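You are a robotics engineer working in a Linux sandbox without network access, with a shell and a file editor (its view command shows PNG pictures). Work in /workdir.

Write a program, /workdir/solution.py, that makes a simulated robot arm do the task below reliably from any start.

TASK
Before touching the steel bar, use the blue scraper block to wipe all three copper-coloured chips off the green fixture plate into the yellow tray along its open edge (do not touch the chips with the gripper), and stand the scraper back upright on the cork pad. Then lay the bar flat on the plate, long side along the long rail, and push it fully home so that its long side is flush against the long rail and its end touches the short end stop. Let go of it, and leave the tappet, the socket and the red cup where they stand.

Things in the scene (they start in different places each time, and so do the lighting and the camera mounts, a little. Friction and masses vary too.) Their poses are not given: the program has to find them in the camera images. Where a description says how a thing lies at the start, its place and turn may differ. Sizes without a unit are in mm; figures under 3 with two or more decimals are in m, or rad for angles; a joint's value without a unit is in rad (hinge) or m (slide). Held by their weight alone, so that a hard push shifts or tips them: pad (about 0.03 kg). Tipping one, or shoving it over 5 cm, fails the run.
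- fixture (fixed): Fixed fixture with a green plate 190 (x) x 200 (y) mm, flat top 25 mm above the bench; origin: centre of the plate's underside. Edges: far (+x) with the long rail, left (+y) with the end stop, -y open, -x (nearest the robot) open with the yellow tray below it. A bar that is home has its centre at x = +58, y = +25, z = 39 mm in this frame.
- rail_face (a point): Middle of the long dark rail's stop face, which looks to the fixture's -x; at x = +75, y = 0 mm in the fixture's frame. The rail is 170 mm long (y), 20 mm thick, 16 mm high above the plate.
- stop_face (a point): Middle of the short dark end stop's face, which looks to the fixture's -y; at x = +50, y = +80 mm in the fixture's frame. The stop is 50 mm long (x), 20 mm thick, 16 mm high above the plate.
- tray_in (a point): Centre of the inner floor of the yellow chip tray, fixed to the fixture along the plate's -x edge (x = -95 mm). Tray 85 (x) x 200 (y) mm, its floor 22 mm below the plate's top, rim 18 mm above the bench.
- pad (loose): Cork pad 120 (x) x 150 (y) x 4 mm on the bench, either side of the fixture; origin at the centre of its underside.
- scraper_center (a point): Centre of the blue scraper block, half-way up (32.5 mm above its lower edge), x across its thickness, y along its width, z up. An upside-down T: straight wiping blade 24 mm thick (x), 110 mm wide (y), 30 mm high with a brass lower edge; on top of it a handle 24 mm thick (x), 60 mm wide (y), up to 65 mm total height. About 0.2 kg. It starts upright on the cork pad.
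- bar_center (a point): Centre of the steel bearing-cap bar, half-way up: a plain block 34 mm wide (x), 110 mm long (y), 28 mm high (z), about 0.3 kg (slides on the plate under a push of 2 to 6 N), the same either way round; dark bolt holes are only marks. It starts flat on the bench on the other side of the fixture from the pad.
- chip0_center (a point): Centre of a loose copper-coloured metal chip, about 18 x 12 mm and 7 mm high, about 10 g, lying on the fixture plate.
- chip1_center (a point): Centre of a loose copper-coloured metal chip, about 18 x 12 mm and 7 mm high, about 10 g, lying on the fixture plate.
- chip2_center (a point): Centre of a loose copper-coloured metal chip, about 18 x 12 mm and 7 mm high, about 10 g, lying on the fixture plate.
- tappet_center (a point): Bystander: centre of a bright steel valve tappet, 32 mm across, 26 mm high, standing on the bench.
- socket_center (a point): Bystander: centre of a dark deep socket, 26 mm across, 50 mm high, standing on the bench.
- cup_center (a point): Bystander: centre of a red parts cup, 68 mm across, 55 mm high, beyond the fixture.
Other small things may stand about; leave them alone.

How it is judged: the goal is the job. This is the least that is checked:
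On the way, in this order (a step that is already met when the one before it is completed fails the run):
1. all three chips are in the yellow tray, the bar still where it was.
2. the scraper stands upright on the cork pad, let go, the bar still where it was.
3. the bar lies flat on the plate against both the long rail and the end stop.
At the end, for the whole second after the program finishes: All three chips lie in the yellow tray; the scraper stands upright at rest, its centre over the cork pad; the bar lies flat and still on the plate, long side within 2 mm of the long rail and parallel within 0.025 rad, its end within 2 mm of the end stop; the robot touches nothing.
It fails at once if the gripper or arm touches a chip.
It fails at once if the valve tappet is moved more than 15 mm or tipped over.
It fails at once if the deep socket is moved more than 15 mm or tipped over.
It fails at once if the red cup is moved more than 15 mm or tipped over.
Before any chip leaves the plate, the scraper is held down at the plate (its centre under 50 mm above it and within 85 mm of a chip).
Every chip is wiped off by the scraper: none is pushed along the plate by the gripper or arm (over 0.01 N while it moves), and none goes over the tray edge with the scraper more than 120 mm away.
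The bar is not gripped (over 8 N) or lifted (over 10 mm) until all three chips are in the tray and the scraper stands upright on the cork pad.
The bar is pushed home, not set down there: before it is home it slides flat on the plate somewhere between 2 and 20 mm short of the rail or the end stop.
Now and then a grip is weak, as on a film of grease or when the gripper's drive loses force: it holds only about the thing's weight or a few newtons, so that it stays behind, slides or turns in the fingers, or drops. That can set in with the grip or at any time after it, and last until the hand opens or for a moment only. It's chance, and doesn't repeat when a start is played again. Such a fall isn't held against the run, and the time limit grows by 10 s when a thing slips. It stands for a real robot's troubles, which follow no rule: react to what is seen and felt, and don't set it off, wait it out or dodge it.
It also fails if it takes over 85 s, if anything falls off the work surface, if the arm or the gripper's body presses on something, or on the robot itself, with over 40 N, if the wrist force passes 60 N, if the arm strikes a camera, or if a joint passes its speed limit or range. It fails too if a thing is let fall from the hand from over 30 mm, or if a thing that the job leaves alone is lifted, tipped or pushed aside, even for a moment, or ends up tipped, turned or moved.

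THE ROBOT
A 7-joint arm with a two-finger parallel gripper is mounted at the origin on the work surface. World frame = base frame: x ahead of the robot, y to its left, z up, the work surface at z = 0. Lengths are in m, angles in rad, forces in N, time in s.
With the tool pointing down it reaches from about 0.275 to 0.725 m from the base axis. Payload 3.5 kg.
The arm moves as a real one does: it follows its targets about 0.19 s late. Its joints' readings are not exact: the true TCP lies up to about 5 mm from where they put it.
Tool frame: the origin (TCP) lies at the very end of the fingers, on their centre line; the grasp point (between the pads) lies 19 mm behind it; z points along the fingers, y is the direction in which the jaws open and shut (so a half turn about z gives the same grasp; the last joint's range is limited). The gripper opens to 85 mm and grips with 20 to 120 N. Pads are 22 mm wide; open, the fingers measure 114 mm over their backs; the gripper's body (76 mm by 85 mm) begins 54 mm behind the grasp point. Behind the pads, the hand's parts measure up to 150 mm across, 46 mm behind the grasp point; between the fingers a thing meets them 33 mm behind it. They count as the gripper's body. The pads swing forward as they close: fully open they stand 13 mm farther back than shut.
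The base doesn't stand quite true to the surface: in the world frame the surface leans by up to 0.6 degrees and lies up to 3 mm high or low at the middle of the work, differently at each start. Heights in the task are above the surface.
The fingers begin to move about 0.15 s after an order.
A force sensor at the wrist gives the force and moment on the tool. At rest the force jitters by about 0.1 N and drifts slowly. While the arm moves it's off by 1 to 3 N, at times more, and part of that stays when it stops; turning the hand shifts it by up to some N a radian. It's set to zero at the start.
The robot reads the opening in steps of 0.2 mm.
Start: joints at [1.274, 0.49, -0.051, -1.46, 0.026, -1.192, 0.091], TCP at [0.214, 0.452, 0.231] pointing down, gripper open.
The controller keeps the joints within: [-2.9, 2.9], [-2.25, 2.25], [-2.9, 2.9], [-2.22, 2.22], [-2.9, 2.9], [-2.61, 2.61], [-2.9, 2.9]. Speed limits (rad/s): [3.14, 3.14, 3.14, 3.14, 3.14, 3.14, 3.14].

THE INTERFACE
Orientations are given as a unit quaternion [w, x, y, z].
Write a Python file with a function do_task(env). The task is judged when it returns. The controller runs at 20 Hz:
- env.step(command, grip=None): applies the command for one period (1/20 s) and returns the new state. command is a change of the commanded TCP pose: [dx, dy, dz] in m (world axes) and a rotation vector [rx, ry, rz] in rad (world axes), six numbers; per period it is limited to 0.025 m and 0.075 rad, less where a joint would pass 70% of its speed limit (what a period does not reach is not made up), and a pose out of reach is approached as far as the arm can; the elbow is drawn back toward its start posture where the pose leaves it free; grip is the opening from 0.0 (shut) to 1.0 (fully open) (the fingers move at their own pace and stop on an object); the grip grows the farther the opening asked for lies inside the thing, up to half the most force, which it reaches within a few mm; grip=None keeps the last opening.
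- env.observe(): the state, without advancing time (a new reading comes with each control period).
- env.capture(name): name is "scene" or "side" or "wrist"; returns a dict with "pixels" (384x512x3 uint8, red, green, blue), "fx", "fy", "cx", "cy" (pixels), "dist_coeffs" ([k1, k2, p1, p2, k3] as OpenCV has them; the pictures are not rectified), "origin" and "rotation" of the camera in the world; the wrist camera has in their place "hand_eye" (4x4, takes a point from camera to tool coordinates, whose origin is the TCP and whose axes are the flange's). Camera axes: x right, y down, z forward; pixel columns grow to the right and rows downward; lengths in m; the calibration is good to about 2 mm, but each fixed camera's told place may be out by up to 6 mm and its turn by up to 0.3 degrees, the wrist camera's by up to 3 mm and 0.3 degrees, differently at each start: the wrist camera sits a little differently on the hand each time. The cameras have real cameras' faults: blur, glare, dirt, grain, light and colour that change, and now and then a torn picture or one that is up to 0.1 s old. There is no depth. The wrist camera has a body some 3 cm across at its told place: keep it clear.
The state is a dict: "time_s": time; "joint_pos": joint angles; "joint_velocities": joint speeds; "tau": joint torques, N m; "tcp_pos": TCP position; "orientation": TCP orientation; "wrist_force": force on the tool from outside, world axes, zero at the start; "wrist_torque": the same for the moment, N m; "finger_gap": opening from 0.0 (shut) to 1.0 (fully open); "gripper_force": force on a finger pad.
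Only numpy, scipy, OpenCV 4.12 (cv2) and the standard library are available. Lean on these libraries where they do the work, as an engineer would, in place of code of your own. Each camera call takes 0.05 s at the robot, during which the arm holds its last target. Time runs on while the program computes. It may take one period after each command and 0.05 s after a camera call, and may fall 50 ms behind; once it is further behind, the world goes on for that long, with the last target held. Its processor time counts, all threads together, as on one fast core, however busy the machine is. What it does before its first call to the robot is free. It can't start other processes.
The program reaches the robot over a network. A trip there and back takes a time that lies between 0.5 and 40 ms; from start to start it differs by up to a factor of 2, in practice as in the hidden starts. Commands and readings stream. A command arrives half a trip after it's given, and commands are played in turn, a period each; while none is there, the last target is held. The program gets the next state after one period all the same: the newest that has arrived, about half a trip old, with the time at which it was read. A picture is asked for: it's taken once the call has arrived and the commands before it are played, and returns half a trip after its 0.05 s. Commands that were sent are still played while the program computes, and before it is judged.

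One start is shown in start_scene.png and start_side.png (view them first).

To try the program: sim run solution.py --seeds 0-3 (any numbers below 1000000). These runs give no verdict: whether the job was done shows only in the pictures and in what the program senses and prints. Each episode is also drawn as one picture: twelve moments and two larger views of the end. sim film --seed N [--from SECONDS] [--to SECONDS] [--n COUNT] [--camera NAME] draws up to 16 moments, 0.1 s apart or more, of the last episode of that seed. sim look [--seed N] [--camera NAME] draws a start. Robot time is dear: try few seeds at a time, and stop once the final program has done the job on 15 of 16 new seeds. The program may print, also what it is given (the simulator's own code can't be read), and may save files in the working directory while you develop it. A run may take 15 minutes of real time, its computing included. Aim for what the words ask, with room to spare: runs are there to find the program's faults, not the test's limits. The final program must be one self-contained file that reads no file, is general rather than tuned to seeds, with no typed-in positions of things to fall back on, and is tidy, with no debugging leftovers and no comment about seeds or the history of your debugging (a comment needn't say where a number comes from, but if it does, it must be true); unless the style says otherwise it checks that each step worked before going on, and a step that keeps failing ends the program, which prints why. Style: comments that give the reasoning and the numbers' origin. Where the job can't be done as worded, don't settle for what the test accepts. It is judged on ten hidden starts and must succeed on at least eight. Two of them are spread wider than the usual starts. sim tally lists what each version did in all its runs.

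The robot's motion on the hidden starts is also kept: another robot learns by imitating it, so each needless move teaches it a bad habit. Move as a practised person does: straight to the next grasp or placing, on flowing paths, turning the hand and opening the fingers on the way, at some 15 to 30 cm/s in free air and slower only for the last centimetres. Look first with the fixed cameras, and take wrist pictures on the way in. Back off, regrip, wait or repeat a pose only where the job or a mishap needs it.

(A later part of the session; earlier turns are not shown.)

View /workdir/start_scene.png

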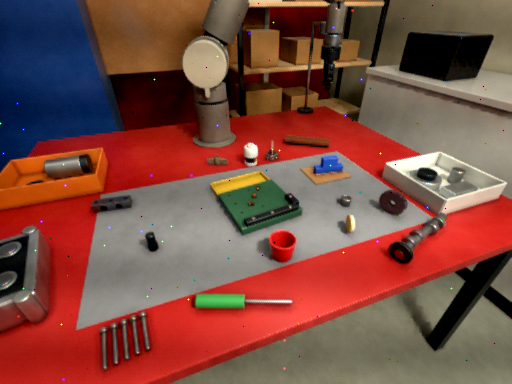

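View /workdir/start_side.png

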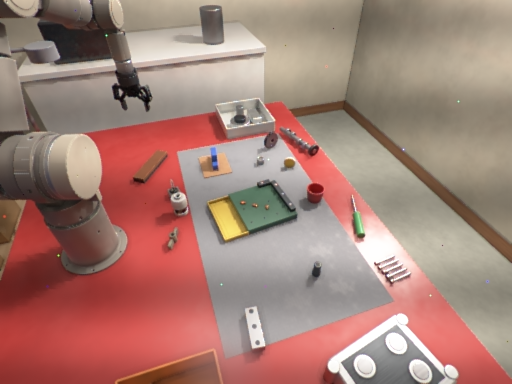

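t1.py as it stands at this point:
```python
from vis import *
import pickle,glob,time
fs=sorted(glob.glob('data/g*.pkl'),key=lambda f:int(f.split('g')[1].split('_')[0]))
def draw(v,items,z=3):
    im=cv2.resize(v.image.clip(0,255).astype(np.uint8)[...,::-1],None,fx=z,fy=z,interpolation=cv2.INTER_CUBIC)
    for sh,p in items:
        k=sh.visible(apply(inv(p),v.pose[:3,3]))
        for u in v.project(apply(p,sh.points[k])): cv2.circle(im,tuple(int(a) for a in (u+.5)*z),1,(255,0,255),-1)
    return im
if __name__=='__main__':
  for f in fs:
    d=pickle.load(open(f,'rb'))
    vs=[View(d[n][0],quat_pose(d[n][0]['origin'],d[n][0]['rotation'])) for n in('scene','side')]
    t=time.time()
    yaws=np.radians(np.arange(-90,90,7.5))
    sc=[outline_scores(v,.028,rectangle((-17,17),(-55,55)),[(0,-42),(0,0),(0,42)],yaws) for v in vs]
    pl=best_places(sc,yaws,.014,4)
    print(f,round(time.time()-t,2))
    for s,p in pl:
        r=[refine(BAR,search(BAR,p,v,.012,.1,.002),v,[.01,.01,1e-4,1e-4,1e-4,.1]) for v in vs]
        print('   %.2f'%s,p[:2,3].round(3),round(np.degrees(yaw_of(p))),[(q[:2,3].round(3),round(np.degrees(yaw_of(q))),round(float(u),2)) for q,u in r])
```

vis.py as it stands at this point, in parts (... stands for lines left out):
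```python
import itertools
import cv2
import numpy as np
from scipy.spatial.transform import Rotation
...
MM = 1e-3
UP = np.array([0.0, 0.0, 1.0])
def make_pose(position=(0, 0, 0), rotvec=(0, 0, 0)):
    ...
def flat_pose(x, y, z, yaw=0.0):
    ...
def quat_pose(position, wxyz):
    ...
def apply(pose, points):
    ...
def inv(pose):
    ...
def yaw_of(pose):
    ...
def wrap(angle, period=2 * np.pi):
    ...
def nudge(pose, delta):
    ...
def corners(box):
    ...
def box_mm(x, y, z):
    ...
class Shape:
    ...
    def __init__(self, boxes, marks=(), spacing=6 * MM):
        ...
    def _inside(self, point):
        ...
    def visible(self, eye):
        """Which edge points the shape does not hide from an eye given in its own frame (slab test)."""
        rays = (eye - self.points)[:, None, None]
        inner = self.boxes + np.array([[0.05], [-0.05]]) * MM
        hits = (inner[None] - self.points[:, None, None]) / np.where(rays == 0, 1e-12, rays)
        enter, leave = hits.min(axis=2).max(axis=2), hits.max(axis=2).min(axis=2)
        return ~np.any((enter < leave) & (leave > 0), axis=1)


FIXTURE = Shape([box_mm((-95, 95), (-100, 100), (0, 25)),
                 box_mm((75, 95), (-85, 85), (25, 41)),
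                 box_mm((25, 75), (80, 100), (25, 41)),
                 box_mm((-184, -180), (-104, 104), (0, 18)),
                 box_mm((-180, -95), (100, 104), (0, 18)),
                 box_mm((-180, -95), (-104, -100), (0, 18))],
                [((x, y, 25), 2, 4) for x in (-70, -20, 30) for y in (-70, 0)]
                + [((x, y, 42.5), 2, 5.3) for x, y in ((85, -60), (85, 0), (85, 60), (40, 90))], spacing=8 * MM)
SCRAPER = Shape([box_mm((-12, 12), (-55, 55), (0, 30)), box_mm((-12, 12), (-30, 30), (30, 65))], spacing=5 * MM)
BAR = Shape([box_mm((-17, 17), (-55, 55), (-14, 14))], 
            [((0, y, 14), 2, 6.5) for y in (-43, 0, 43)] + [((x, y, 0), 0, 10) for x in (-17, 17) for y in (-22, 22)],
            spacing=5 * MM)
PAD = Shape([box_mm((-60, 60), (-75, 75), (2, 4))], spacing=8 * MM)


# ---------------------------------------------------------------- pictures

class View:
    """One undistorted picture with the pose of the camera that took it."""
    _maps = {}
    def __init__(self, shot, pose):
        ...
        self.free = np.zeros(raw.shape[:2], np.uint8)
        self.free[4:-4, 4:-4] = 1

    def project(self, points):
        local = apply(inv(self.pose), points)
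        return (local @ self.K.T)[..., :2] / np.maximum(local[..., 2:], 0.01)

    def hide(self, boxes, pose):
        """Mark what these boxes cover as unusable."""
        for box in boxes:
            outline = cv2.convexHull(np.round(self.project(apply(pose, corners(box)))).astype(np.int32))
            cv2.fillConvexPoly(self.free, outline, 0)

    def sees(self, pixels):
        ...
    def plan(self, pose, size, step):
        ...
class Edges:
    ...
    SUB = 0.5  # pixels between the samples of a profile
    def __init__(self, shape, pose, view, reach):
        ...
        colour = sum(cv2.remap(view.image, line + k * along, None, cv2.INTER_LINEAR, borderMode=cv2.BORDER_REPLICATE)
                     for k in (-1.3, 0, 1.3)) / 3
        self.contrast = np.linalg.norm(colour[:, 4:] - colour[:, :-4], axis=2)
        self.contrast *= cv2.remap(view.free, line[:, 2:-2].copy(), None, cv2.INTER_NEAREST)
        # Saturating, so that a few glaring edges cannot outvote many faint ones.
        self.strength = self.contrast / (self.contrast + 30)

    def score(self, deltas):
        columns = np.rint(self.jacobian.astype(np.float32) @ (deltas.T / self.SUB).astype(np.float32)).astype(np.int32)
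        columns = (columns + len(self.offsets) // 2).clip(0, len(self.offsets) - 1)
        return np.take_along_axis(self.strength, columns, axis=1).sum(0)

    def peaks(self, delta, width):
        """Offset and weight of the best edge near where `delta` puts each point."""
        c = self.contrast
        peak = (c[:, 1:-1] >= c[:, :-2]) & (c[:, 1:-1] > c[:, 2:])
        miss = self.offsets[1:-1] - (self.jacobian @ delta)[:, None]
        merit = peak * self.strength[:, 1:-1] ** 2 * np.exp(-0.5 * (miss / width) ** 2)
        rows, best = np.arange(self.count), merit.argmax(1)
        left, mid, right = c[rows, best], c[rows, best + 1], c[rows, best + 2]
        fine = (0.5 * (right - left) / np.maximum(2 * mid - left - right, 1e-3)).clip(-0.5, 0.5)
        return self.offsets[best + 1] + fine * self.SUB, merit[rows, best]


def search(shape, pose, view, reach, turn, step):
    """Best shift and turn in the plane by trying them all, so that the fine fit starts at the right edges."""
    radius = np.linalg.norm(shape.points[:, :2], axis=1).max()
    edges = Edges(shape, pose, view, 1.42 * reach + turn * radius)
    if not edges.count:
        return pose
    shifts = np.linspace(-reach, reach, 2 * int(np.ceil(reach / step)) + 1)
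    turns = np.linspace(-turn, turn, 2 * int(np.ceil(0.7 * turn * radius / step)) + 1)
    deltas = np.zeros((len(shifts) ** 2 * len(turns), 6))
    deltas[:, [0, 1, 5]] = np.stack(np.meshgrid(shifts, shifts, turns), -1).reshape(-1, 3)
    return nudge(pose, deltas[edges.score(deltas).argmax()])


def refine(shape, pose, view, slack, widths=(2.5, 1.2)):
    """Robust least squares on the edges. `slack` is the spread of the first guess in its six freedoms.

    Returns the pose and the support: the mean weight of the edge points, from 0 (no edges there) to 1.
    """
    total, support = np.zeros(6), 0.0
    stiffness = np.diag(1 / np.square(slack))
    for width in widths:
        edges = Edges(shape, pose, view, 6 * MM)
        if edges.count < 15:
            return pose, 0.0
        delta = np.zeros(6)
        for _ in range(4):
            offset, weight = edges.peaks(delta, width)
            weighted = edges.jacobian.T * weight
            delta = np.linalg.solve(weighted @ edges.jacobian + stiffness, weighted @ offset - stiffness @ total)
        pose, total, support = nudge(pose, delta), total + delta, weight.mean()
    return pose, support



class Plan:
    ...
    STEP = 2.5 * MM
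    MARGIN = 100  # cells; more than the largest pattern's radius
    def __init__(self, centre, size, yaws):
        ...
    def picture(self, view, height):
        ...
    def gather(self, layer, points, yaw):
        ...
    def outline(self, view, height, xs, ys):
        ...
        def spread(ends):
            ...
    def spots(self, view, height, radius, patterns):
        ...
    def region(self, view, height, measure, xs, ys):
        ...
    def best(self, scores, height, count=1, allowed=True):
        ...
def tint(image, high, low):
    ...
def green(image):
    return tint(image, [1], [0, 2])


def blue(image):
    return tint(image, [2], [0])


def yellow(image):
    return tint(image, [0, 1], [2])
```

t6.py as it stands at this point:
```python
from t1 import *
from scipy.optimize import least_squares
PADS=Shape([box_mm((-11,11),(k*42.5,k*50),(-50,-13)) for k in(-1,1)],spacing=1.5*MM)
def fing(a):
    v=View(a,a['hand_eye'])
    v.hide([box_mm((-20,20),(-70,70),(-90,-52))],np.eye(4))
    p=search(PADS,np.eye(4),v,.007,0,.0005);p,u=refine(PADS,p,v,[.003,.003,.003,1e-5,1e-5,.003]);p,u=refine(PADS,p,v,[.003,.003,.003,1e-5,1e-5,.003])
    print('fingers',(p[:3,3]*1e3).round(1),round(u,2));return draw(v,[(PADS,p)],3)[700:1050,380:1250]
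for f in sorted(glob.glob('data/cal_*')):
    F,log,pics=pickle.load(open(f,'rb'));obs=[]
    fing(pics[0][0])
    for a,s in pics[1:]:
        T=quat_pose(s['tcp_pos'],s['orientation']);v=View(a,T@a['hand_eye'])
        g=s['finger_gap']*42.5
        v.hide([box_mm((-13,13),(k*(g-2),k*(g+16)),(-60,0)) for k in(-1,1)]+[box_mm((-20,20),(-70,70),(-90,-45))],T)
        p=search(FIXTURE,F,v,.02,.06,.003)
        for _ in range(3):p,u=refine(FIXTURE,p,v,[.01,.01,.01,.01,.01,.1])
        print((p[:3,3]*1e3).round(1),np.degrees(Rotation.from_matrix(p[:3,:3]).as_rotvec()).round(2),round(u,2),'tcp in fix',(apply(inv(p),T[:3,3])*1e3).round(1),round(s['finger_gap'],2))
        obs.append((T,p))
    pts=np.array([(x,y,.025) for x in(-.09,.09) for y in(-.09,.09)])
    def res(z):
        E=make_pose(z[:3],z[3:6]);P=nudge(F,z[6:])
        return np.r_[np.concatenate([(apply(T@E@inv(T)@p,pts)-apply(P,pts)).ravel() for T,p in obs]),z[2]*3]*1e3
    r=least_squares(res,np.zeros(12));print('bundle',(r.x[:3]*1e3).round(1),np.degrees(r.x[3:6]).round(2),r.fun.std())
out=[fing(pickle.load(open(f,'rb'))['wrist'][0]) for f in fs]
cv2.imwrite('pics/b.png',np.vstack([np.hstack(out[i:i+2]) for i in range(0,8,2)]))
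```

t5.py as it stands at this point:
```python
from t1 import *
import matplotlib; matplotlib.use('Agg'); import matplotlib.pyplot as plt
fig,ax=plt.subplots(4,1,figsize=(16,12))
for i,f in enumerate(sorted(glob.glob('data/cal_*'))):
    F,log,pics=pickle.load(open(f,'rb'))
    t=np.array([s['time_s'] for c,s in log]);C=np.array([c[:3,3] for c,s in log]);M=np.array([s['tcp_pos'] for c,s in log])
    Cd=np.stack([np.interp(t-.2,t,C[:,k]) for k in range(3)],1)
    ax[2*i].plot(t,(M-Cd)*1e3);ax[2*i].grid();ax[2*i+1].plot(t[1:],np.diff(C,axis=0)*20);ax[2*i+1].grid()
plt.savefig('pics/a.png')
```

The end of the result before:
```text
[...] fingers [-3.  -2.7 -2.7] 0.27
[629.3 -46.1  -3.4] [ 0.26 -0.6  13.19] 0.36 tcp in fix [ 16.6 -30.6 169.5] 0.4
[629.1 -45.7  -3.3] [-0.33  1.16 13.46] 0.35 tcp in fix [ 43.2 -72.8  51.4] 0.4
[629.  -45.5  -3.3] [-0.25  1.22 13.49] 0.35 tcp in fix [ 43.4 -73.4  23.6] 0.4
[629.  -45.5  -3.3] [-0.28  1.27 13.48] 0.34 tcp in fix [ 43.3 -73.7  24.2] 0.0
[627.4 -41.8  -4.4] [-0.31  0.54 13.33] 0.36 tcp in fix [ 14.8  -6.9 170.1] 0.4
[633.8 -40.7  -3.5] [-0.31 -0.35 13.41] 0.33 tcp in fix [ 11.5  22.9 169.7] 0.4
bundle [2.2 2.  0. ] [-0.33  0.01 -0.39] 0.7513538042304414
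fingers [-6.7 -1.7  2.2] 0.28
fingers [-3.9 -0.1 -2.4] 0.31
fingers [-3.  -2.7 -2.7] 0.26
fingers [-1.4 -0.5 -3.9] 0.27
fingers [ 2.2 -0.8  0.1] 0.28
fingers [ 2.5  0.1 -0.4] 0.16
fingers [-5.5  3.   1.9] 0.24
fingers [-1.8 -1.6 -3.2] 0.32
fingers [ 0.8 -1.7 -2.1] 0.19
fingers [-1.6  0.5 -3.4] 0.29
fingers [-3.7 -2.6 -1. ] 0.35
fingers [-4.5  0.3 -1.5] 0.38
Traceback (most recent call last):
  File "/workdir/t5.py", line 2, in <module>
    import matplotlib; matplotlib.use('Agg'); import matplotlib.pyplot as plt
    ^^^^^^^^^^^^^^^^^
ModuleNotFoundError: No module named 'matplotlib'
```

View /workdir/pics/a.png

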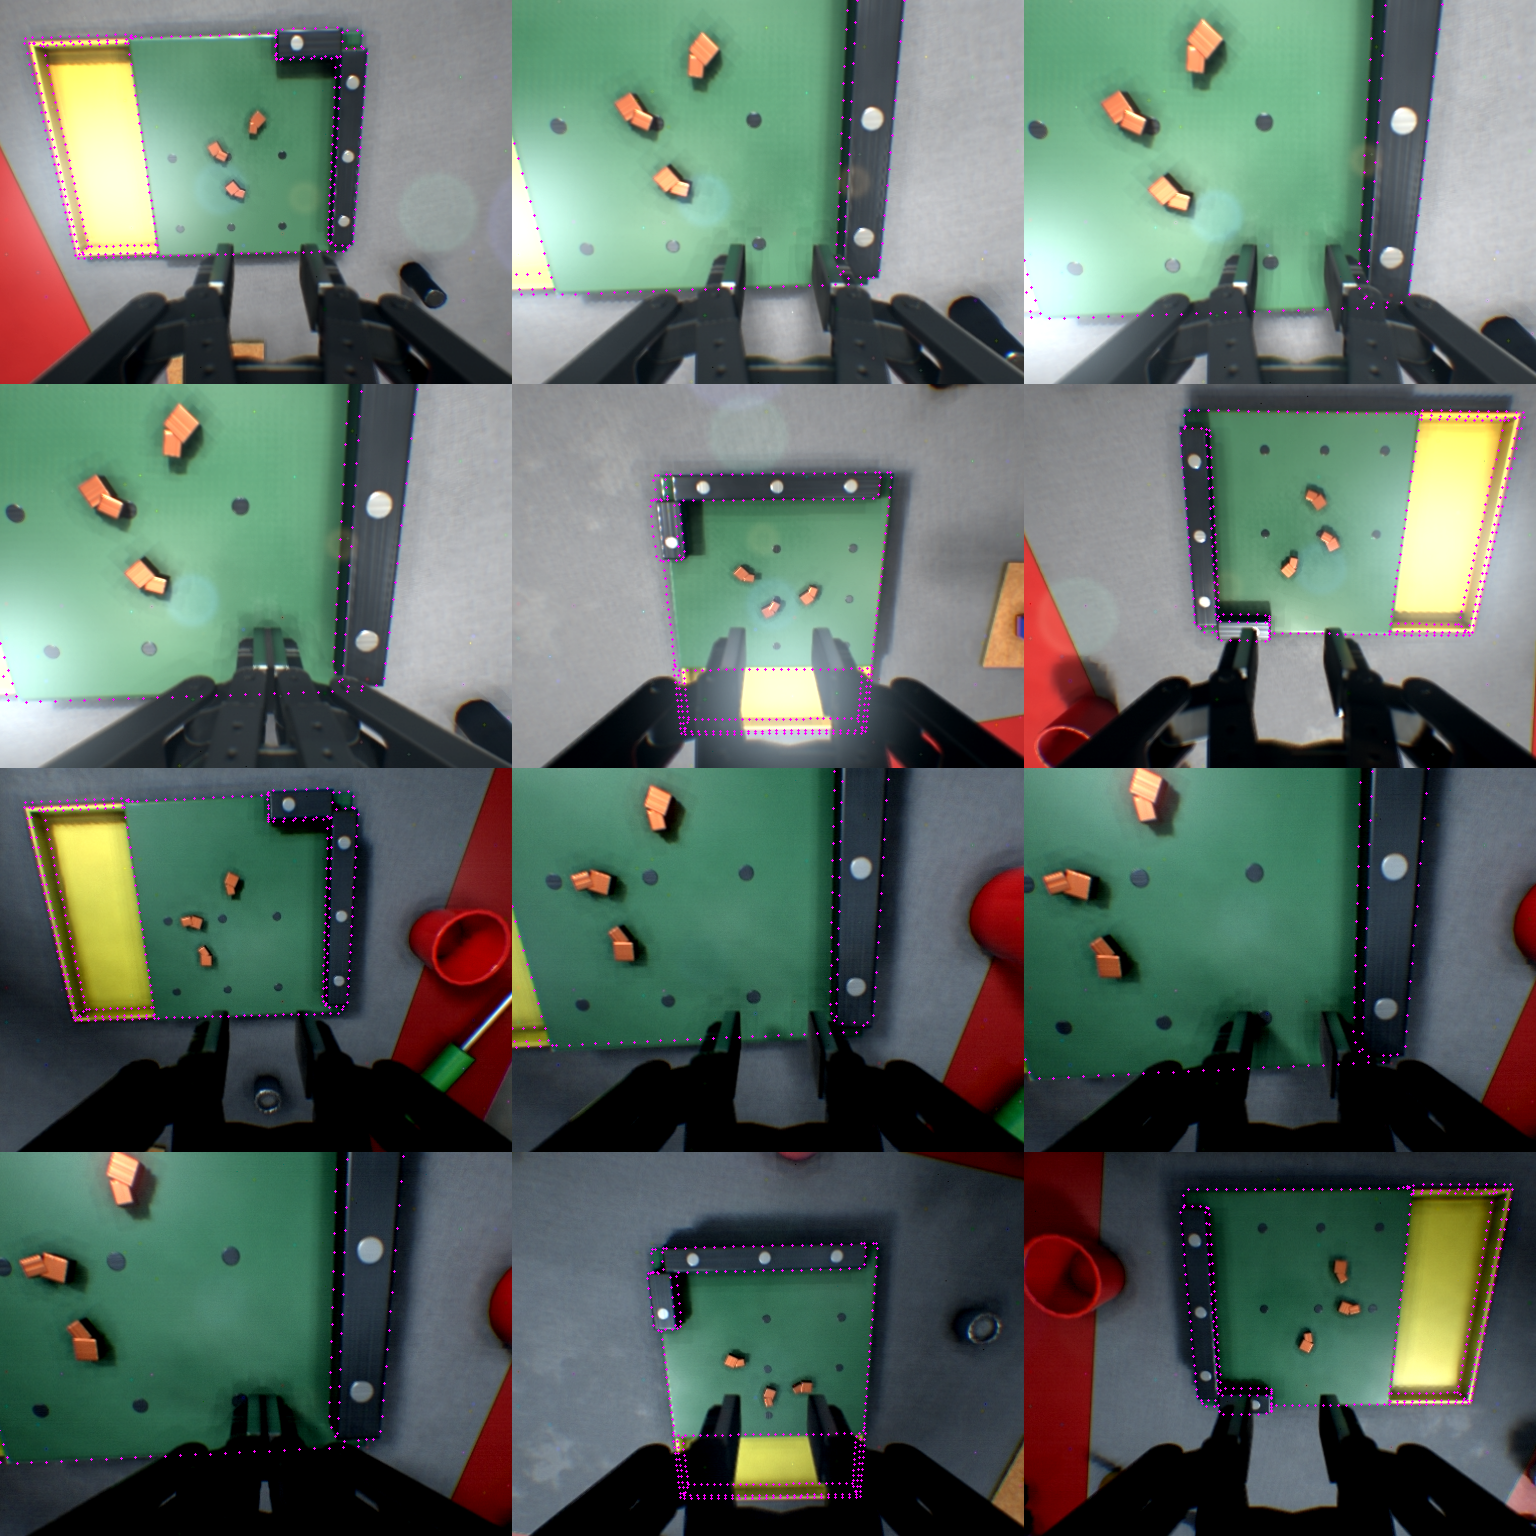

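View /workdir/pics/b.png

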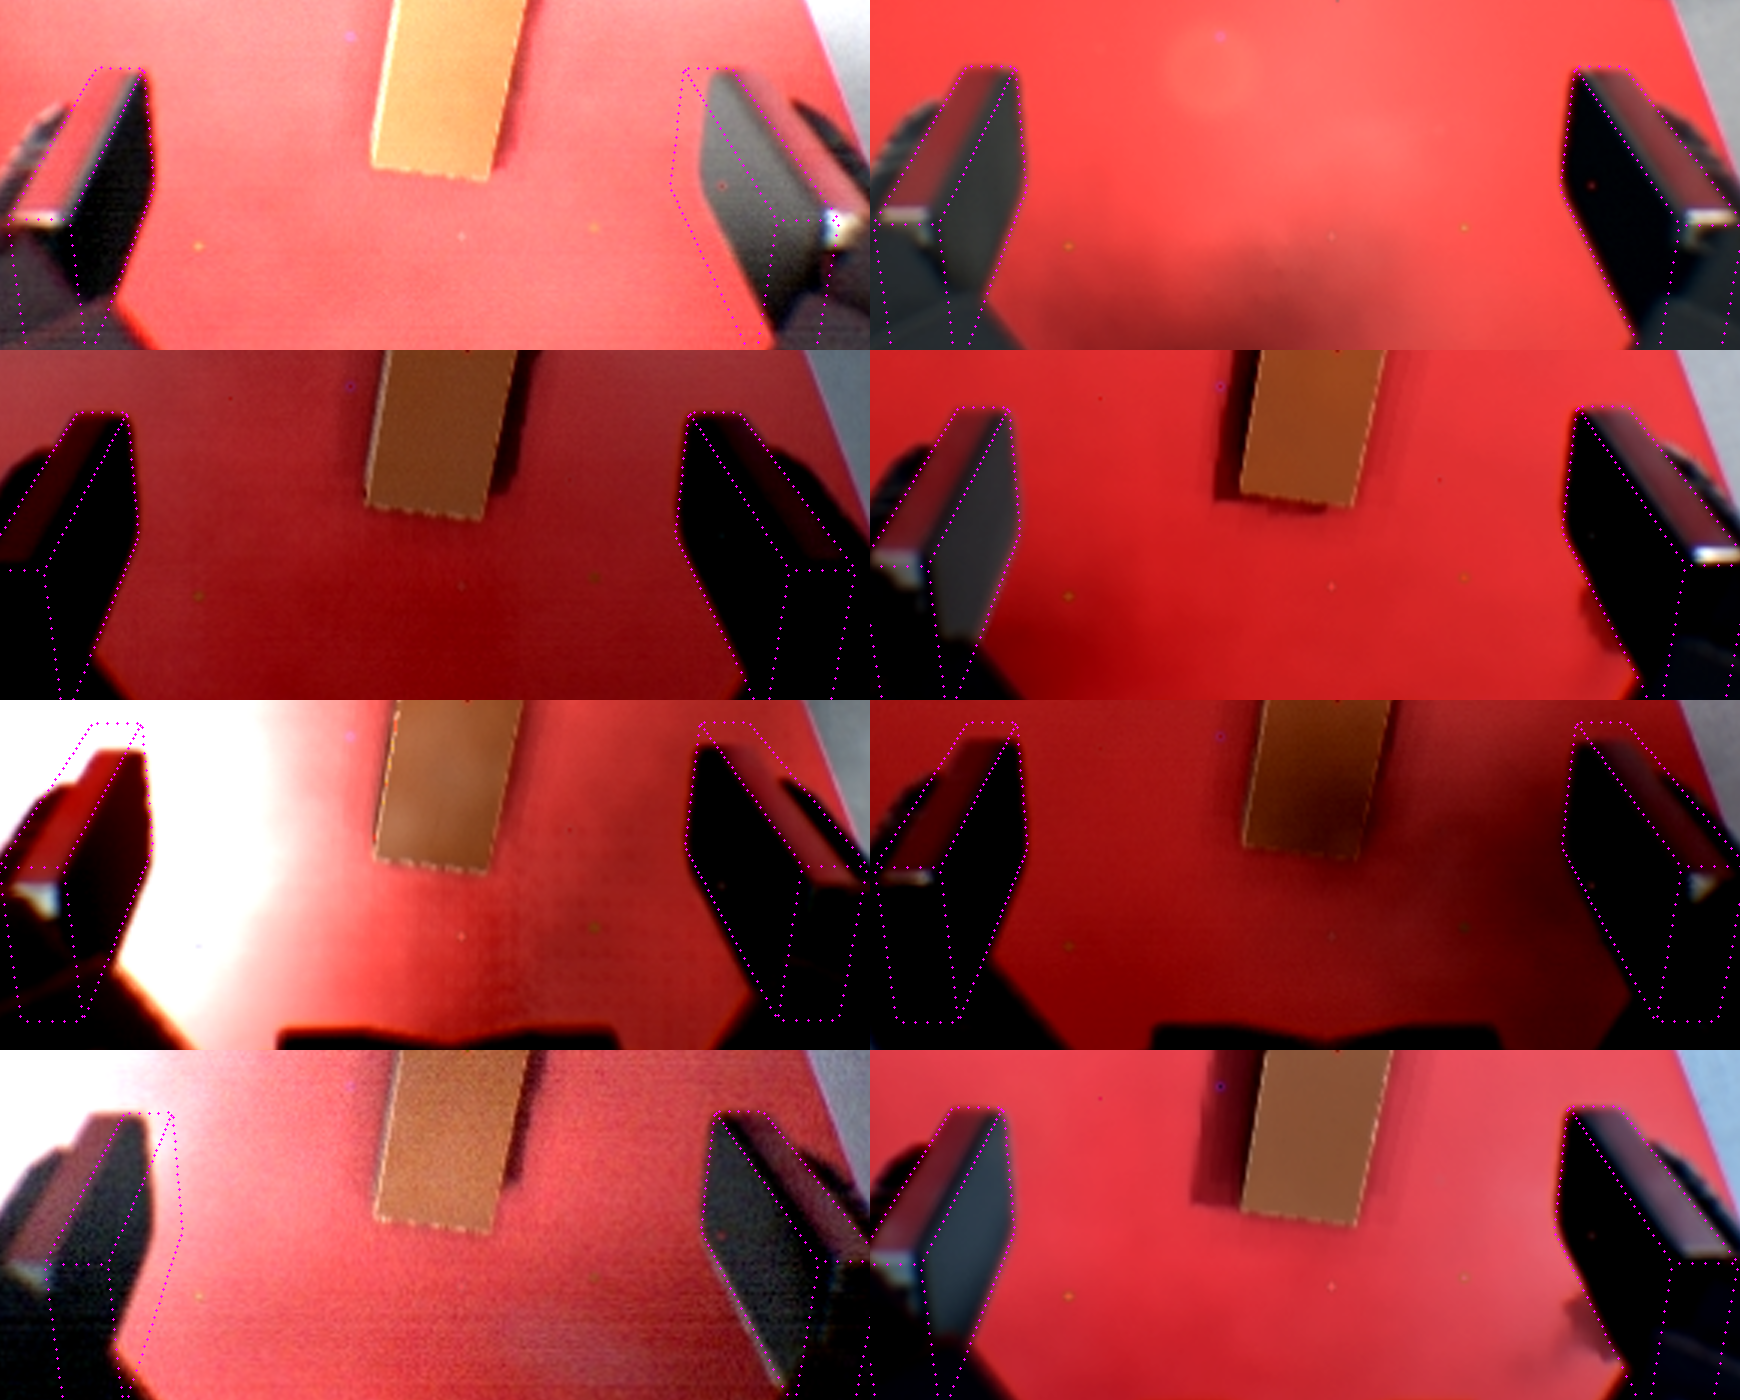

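```bash
cd /workdir; python3 - <<'E'
s=open('vis.py').read()
a=s.index('def search(');b=s.index('def refine(')
s=s[:a]+'''def search(shape, pose, view, reach):
    """The best pose within `reach` (three shifts, three turns), so that the fine fit starts at the right edges.

    A beam search: a grid of 4 pixels over the whole range, then finer grids round the best few.
    """
    radius = np.linalg.norm(shape.points, axis=1).max()
    edges = Edges(shape, pose, view, np.linalg.norm(reach[:3]) + np.linalg.norm(reach[3:]) * radius * 0.7)
    if edges.count < 15:
        return pose
    pixel = 1 / np.sqrt(np.mean(edges.jacobian ** 2, axis=0) + 1e-9)  # change per pixel of edge movement
    counts = np.round(np.array(reach) / (4 * pixel)).astype(int)
    deltas = np.array(list(itertools.product(*(np.arange(-n, n + 1) for n in counts)))) * 4 * pixel
    around = np.array(list(itertools.product(*((-1, 0, 1) if r else (0,) for r in reach)))) * pixel
    for step, keep in ((2, 16), (1, 6)):
        best = deltas[np.argsort(-edges.score(deltas, 2 * step))[:keep]]
        deltas = (best[:, None] + step * around).reshape(-1, 6)
    return nudge(pose, deltas[edges.score(deltas, 1).argmax()])


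'''+s[b:]
a=s.index('    def score(');b=s.index('    def peaks(')
s=s[:a]+'''    def score(self, deltas, tolerance):
        """Summed edge strength for each change of pose, counting edges up to `tolerance` pixels off."""
        table = cv2.GaussianBlur(cv2.dilate(self.strength, np.ones((1, 2 * tolerance - 1), np.uint8)),
                                 (4 * tolerance + 1, 1), tolerance / 1.5)
        columns = np.rint((self.jacobian @ deltas.T) / self.SUB).astype(np.int32) + len(self.offsets) // 2
        return np.take_along_axis(table, columns.clip(0, len(self.offsets) - 1), axis=1).sum(0)

'''+s[b:]
open('vis.py','w').write(s)
s=open('t6.py').read()
s=s.replace('v,.007,0,.0005)','v,[.006,.004,.004,0,0,0])').replace('(-50,-13)','(-52,-15)').replace('v,.02,.06,.003)','v,[.018,.018,.008,0,0,.04])').replace('(-90,-52)','(-90,-54)')
open('t6.py','w').write(s)
E
time python3 t6.py
cat > plot.py <<'E'
import cv2,numpy as np
def plot(t,Y,lim,label,W=1700,H=220,t0=None,t1=None):
    t0=t[0] if t0 is None else t0;t1=t[-1] if t1 is None else t1
    im=np.full((H,W,3),255,np.uint8);X=lambda t:((t-t0)/(t1-t0)*W)
    for k in range(int(t0),int(t1)+1):
        cv2.line(im,(int(X(k)),0),(int(X(k)),H),(220,220,220));cv2.putText(im,str(k),(int(X(k)),H-4),0,.4,(0,0,0))
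    for f in np.linspace(0,1,5): cv2.line(im,(0,int(f*(H-1))),(W,int(f*(H-1))),(200,200,200) if 0<f<1 else (0,0,0))
    for y,c in zip(np.array(Y).T.reshape(-1,len(t)),[(0,0,255),(0,160,0),(255,0,0),(0,0,0)]):
        cv2.polylines(im,[np.c_[X(t),H*(1-(np.clip(y,*lim)-lim[0])/(lim[1]-lim[0]))].astype(np.int32)],False,c,1,cv2.LINE_AA)
    cv2.putText(im,'%s %s'%(label,lim),(5,15),0,.5,(0,0,0));return im
E
cat > t5.py <<'E'
from t1 import *
from plot import plot
o=[]
for i,f in enumerate(sorted(glob.glob('data/cal_*'))):
    F,log,pics=pickle.load(open(f,'rb'))
    t=np.array([s['time_s'] for c,s in log]);C=np.array([c[:3,3] for c,s in log]);M=np.array([s['tcp_pos'] for c,s in log])
    Cd=np.stack([np.interp(t-.2,t,C[:,k]) for k in range(3)],1)
    o+=[plot(t,(M-Cd-(np.array([.214,.452,.231])-M[0]))*1e3,(-8,8),'err mm'),plot(t[1:],np.diff(C,axis=0)*20,(-.4,.4),'vel')]
cv2.imwrite('pics/a.png',np.vstack(o))
E
python3 t5.py
```

View /workdir/pics/a.png

```text
fingers [-3.8 -0.1 -0.2] 0.32
[561.9 -89.   -4.4] [  0.82  -0.53 -11.08] 0.38 tcp in fix [ 11.3 -21.3 164.9] 0.4
[561.8 -88.3  -4.6] [  0.07   0.4  -11.2 ] 0.42 tcp in fix [ 40.5 -64.8  46.7] 0.4
[561.4 -87.9  -4.4] [  0.24   0.45 -11.21] 0.42 tcp in fix [ 40.4 -65.8  23.9] 0.4
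[561.4 -87.8  -4.4] [  0.42   0.57 -11.19] 0.43 tcp in fix [ 40.3 -65.8  24.9] 0.0
[557.5 -85.   -5.1] [  0.56   0.69 -11.46] 0.41 tcp in fix [ 13.4   4.2 165. ] 0.4
[562.5 -82.7  -4.3] [ -0.2   -0.64 -11.3 ] 0.38 tcp in fix [ 13.6  28.9 164.5] 0.4
bundle [ 2.8 -0.7 -0. ] [-0.2   0.13 -0.22] 0.6628228232100248
fingers [-3.1 -2.7 -0.5] 0.26
[629.3 -46.1  -3.4] [ 0.26 -0.58 13.18] 0.36 tcp in fix [ 16.5 -30.6 169.5] 0.4
[629.1 -45.7  -3.3] [-0.31  1.17 13.46] 0.35 tcp in fix [ 43.1 -72.8  51.4] 0.4
[629.  -45.5  -3.3] [-0.28  1.18 13.48] 0.35 tcp in fix [ 43.5 -73.4  23.6] 0.4
[629.  -45.5  -3.3] [-0.32  1.18 13.48] 0.34 tcp in fix [ 43.4 -73.7  24.1] 0.0
[627.3 -41.8  -4.5] [-0.3   0.54 13.33] 0.36 tcp in fix [ 14.8  -6.9 170.1] 0.4
[633.8 -40.7  -3.5] [-0.3  -0.35 13.41] 0.33 tcp in fix [ 11.5  22.9 169.7] 0.4
bundle [2.2 2.  0. ] [-0.33  0.02 -0.38] 0.7350569996152776
fingers [-3.   0.3 -2.3] 0.33
fingers [-3.8 -0.1 -0.2] 0.32
fingers [-3.1 -2.7 -0.5] 0.26
fingers [-1.3 -0.5 -1.9] 0.27
fingers [ 2.4 -0.8  2.1] 0.3
fingers [3.7 0.3 1.6] 0.17
fingers [-1.9  0.3 -2.5] 0.34
fingers [-1.7 -1.6 -1.2] 0.33
fingers [-2.7 -1.7 -0.6] 0.22
fingers [-1.6  0.5 -1.3] 0.29
fingers [-3.6 -2.5  0.9] 0.34
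fingers [-4.4  0.3  0.4] 0.38

real	0m1.980s
user	0m4.090s
sys	0m0.384s
```

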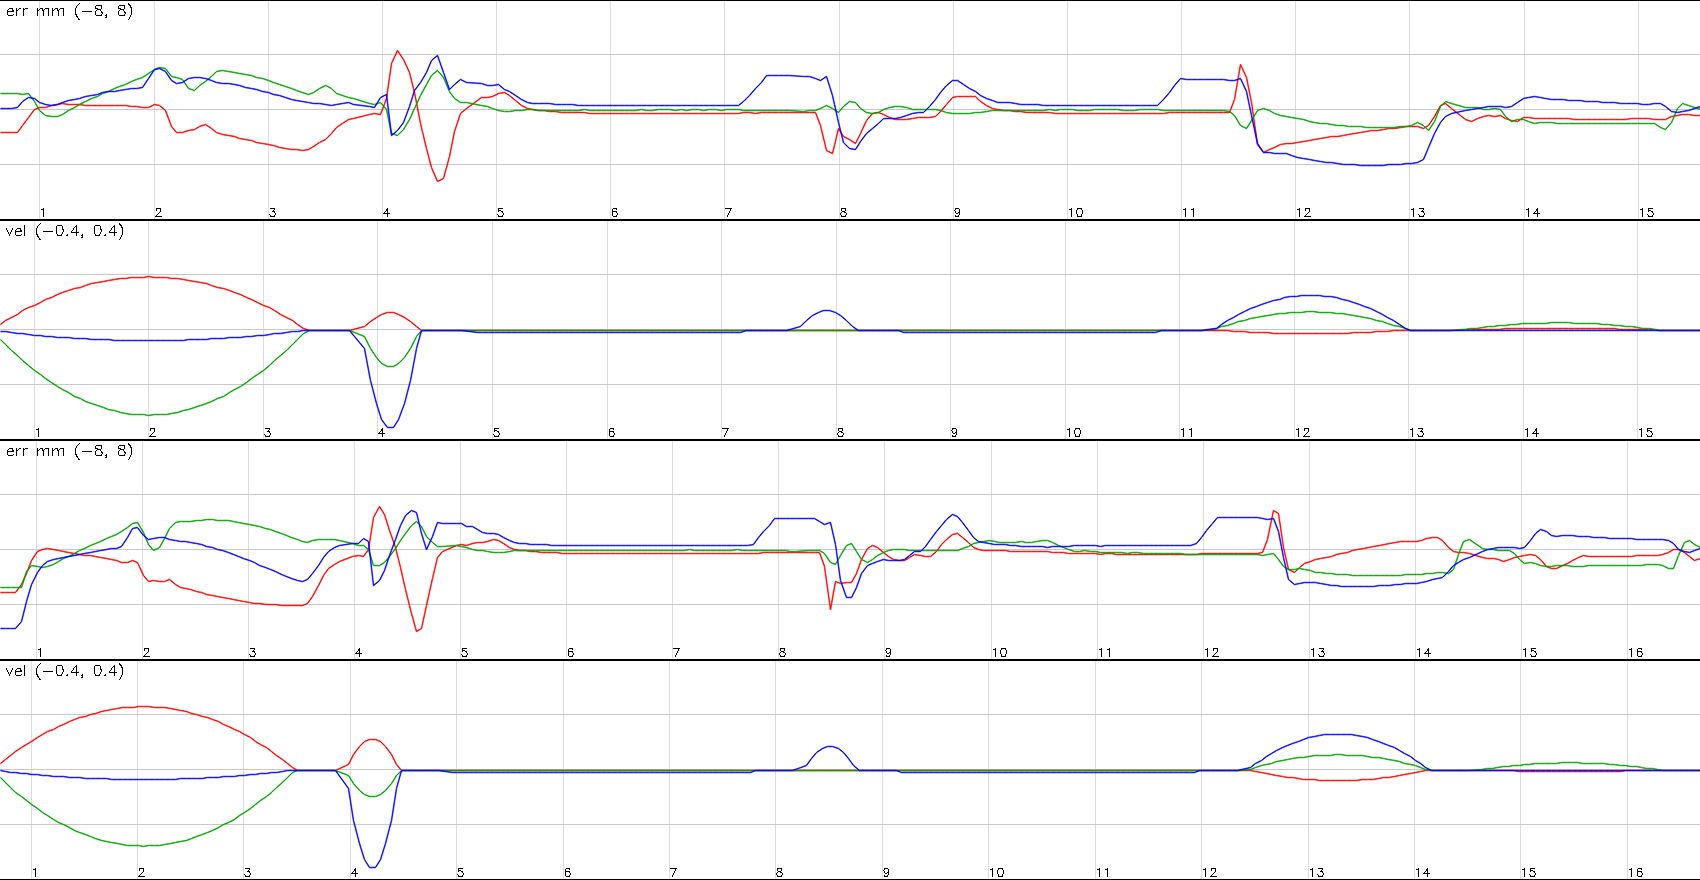

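```bash
cd /workdir; python3 - <<'E'
s=open('vis.py').read()
s=s.replace('''PAD = Shape([box_mm((-60, 60), (-75, 75), (2, 4))], spacing=8 * MM)
''','''PADS = Shape([box_mm((-11, 11), (side * 42.5, side * 50), (-52, -15)) for side in (-1, 1)], spacing=1.5 * MM)
''')
s=s[:s.index('def blue(')]+'''def yellow(image):
    return tint(image, [0, 1], [2])


def coloured(image):
    return np.maximum(tint(image, [0], [2]), green(image))


def fit(shape, guess, view, shift, rise, turn, tilt=0.004):
    """Pose and support of a shape known to within `shift` sideways, `rise` in height and `turn` in yaw."""
    pose = search(shape, guess, view, [shift, shift, rise, 0, 0, turn])
    return refine(shape, pose, view, [shift, shift, max(rise, 0.1 * MM), tilt, tilt, turn])


def mean_pose(poses, weights):
    deltas = [pose_change(poses[0], pose) for pose in poses]
    return nudge(poses[0], np.average(deltas, axis=0, weights=np.add(weights, 1e-6)))


def pose_change(start, end):
    return np.r_[end[:3, 3] - start[:3, 3], Rotation.from_matrix(end[:3, :3] @ start[:3, :3].T).as_rotvec()]


def fit_fixed(shape, guess, views, turn):
    """The shape's pose as each fixed camera sees it, their weighted mean, and the mean support."""
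    poses, supports = zip(*(fit(shape, guess, view, 10 * MM, 0, turn, 1e-4) for view in views))
    return poses, mean_pose(poses, np.square(supports)), np.mean(supports)


def find_fixture(views):
    plan = Plan((0.55, 0), (0.5, 0.7), np.radians(np.arange(-48, 49, 4)))
    scores = [plan.outline(view, 0.023, (-182, -95, 95), (-100, 100))
              + 0.5 * plan.region(view, 0.025, green, (-95, 75), (-100, 100))
              + 0.3 * plan.region(view, 0.010, yellow, (-180, -95), (-100, 100)) for view in views]
    return fit_fixed(FIXTURE, plan.best(scores, 0)[0][1], views, 0.05)


def bar_candidates(views, fixture, side):
    plan = Plan((0.5, fixture[1, 3] + side * 0.35), (0.6, 0.6), np.radians(np.arange(-90, 90, 7.5)))
    scores = [plan.outline(view, 0.028, (-17, 17), (-55, 55))
              + 0.5 * plan.spots(view, 0.028, 6.5, [[(0, -43), (0, 0), (0, 43)]])
              + 0.4 * plan.spots(view, 0.014, 10, [[(x, -22), (x, 22)] for x in (-17, 17)])
              - 0.25 * plan.region(view, 0.028, coloured, (-17, 17), (-55, 55)) for view in views]
    beside = side * ((plan.cells - fixture[:2, 3]) @ fixture[:2, 1]) > 0.12
    return [(score, fit_fixed(BAR, pose, views, 0.08)[1]) for score, pose in plan.best(scores, 0.014, 3, beside)]


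def blue_blob(view):
    """Mask of the bluest thing on the bench."""
    bench = np.zeros_like(view.free)
    outline = view.project([(x, y, 0.03) for x in (0.2, 0.8) for y in (-0.6, 0.6)])
    cv2.fillConvexPoly(bench, cv2.convexHull(outline.astype(np.int32)), 1)
    bench &= view.free
    image = cv2.GaussianBlur(view.image, None, 0.8)
    rest = np.maximum(image[..., 0], image[..., :2].mean(-1))
    blue = (image[..., 2] - rest) / (image[..., 2] + rest + 60) * bench
    smooth = cv2.blur(blue, (7, 7))
    peak = np.unravel_index(smooth.argmax(), smooth.shape)
    floor = max(np.percentile(blue[bench > 0], 80), 0)
    labels = cv2.connectedComponents((blue > floor + 0.35 * (smooth[peak] - floor)).astype(np.uint8))[1]
    return (labels == labels[peak]) & (labels > 0)


def silhouette(shape, pose, view):
    mask = np.zeros_like(view.free)
    for box in shape.boxes:
        outline = cv2.convexHull(np.round(view.project(apply(pose, corners(box))) * 16).astype(np.int32))
        cv2.fillConvexPoly(mask, outline, 1, shift=4)
    return mask & view.free


def centroid(mask):
    m = cv2.moments(mask.astype(np.uint8))
    return np.array([m["m10"], m["m01"]]) / max(m["m00"], 1)


def find_scraper(views, attitudes):
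    """The attitude and place at which the scraper's silhouette best covers the blue blob, and the overlap."""
    blobs = [blue_blob(view) for view in views]
    centres = [centroid(blob) for blob in blobs]
    best = (-1, None)
    for attitude in attitudes:
        poses, overlaps = [], []
        middle = apply(attitude, (0, 0, 0.026))
        for view, blob, centre in zip(views, blobs, centres):
            seen = view.on_level(centre, middle[2])
            pose = make_pose(seen - middle) @ attitude
            pose = make_pose(seen - view.on_level(centroid(silhouette(SCRAPER, pose, view)), middle[2])) @ pose
            mask = silhouette(SCRAPER, pose, view) > 0
            poses.append(pose)
            overlaps.append(np.count_nonzero(mask & blob) / max(np.count_nonzero(mask | blob), 1))
        if np.mean(overlaps) > best[0]:
            best = np.mean(overlaps), mean_pose(poses, np.array(overlaps) ** 4)
    return best[1], best[0]


def copper_map(view, fixture):
    """How much more copper-coloured than the plate each mm of the plate is, and where the view sees it."""
    image, free = view.plan(fixture @ flat_pose(0, 0, PLATE_TOP + 4 * MM), (0.19, 0.2), MM)
    red, green_, blue = cv2.split(cv2.GaussianBlur(image, None, 1.0))
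    layers = []
    for other in (green_, blue):
        ratio = (red - other) / (red + other + 60)
        plate = cv2.medianBlur((ratio[::2, ::2] * 127 + 128).astype(np.uint8), 31)
        plate = (cv2.resize(plate, ratio.shape[::-1]).astype(np.float32) - 128) / 127
        layers.append(np.minimum(ratio - plate, 2 * ratio + 0.1))
    copper = cv2.blur(np.minimum(*layers).clip(0, 0.25) * free, (7, 7))
    return copper, cv2.erode(free.astype(np.uint8), np.ones((9, 9), np.uint8)) > 0


def find_chips(sights):
    """Up to three chips on the plate, as (strength, x, y) in the fixture's frame, from (view, fixture pose) pairs."""
    maps, seen = zip(*(copper_map(view, fixture) for view, fixture in sights))
    evidence = (np.array(maps) * seen).sum(0) / np.maximum(np.sum(seen, axis=0), 1)
    evidence[:4] = evidence[165:] = evidence[:, :5] = evidence[:, -5:] = 0
    chips = []
    for _ in range(3):
        i, j = np.unravel_index(evidence.argmax(), evidence.shape)
        chips.append((evidence[i, j], (i - 95) * MM, (j - 100) * MM))
        cv2.circle(evidence, (int(j), int(i)), 13, 0, -1)
    return np.array(chips)
'''
s=s.replace('''    def hide(self''','''    def on_level(self, pixel, height):
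        """The point at this height that a pixel looks at."""
        ray = self.pose[:3, :3] @ np.linalg.solve(self.K, [*pixel, 1])
        return self.pose[:3, 3] + ray * (height - self.pose[2, 3]) / ray[2]

    def hide(self''')
s=s.replace("FIXTURE = Shape(","PLATE_TOP = 25 * MM\nFIXTURE = Shape(")
open('vis.py','w').write(s)
E
cat > t3.py <<'E'
from t1 import *
np.set_printoptions(suppress=True,linewidth=200)
out=[]
for f in fs:
    d=pickle.load(open(f,'rb'))
    vs=[View(dict(d[n][0],pixels=np.median([k['pixels'] for k in d[n]],0).astype(np.uint8)),quat_pose(d[n][0]['origin'],d[n][0]['rotation'])) for n in('scene','side')]
    t=time.process_time()
    Fs,F,u=find_fixture(vs);t1=time.process_time()
    S,o=find_scraper(vs,[flat_pose(0,0,.004,a) for a in np.radians(np.arange(-90,90,6))])
    Ss,S2,us=fit_fixed(SCRAPER,S,vs,.1);t2=time.process_time()
    B=bar_candidates(vs,F,-np.sign(apply(inv(F),S[:3,3])[1]));t3=time.process_time()
    ch=find_chips(list(zip(vs,Fs)))
    P=lambda p:'(%d %d %d)'%(*(p[:2,3]*1e3),np.degrees(yaw_of(p)))
    print(f[5:8],np.diff([t,t1,t2,t3]).round(2),P(F),round(u,2),'S',P(S),round(o,2),P(Ss[0]),P(Ss[1]),'B',P(B[0][1]),[round(float(b[0]),2) for b in B],(ch*[100,1e3,1e3]).round().astype(int).tolist())
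    out.append(np.hstack([np.vstack([v.plan(p@flat_pose(0,0,.029),(.19,.2),MM)[0][...,::-1],np.dstack([copper_map(v,p)[0]*1000]*3)]) for v,p in zip(vs,Fs)]))
cv2.imwrite('pics/a.png',np.vstack([np.hstack(out[i:i+4]) for i in range(0,12,4)]).clip(0,255).astype(np.uint8))
E
OPENBLAS_NUM_THREADS=1 python3 t3.py
```

View /workdir/pics/a.png

```text
g0_ [0.45 0.1  0.24] (604 83 -13) 0.43 S (464 -181 12) 0.72 (467 -187 15) (479 -186 15) B (595 328 -36) [0.75, 0.64, 0.5] [[22, -26, -35], [22, -60, 5], [19, -40, 37]]
g1_ [0.35 0.1  0.26] (570 -83 -11) 0.44 S (462 -372 -6) 0.64 (467 -373 1) (459 -375 0) B (357 377 -10) [0.87, 0.54, 0.51] [[16, -15, -33], [15, -30, 3], [14, 8, 28]]
g2_ [0.3  0.1  0.26] (638 -47 12) 0.35 S (532 -428 -18) 0.69 (539 -425 -14) (530 -431 -13) B (498 374 -6) [0.8, 0.6, 0.5] [[24, -9, 31], [23, -37, -34], [23, -45, -1]]
g3_ [0.31 0.11 0.34] (549 -110 2) 0.42 S (477 -411 -24) 0.65 (485 -410 -18) (472 -416 -15) B (394 387 4) [0.64, 0.58, 0.52] [[21, -17, -30], [20, -22, 27], [19, 5, -3]]
g4_ [1.85 0.1  0.25] (599 79 -12) 0.42 S (494 -221 0) 0.61 (485 -226 4) (496 -225 4) B (442 300 12) [0.69, 0.58, 0.44] [[22, -29, 31], [21, 5, -37], [21, 6, 2]]
g5_ [1.13 0.1  0.86] (592 -36 -6) 0.45 S (442 263 -12) 0.58 (446 249 -17) (447 256 -14) B (538 -390 -4) [1.12, 0.62, 0.51] [[22, 0, 25], [22, -30, -28], [20, -50, 2]]
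g6_ [0.36 0.1  0.3 ] (563 -30 -3) 0.33 S (487 326 -12) 0.66 (483 310 -19) (491 316 -13) B (561 -299 31) [0.97, 0.6, 0.53] [[16, -23, 24], [14, -61, 1], [14, -53, -25]]
g7_ [0.39 0.11 0.27] (609 81 -7) 0.42 S (502 -268 18) 0.72 (503 -273 11) (506 -272 22) B (483 291 -6) [0.87, 0.65, 0.55] [[23, -5, -27], [21, -54, 4], [20, -32, 28]]
g8_ [0.38 0.12 0.3 ] (571 52 8) 0.43 S (481 333 -6) 0.7 (495 322 -9) (478 333 -9) B (378 -287 -29) [0.87, 0.62, 0.56] [[24, -57, -2], [23, -20, -29], [21, -55, 29]]
g9_ [0.53 0.14 0.34] (612 -73 8) 0.43 S (495 311 0) 0.54 (495 289 -1) (494 293 5) B (360 -261 -38) [1.19, 0.65, 0.43] [[24, 3, 31], [24, -7, 4], [23, -12, -29]]
g10 [0.35 0.09 0.21] (616 -50 -10) 0.4 S (473 -306 -6) 0.69 (481 -310 1) (477 -305 -2) B (364 239 0) [0.91, 0.53, 0.51] [[24, -8, -32], [23, -44, 30], [22, 0, -2]]
g11 [0.31 0.11 0.29] (638 -69 -13) 0.41 S (516 264 -12) 0.72 (520 250 0) (517 259 -8) B (451 -325 -7) [1.04, 0.52, 0.47] [[25, -29, -28], [23, -22, 26], [22, -56, 3]]
```

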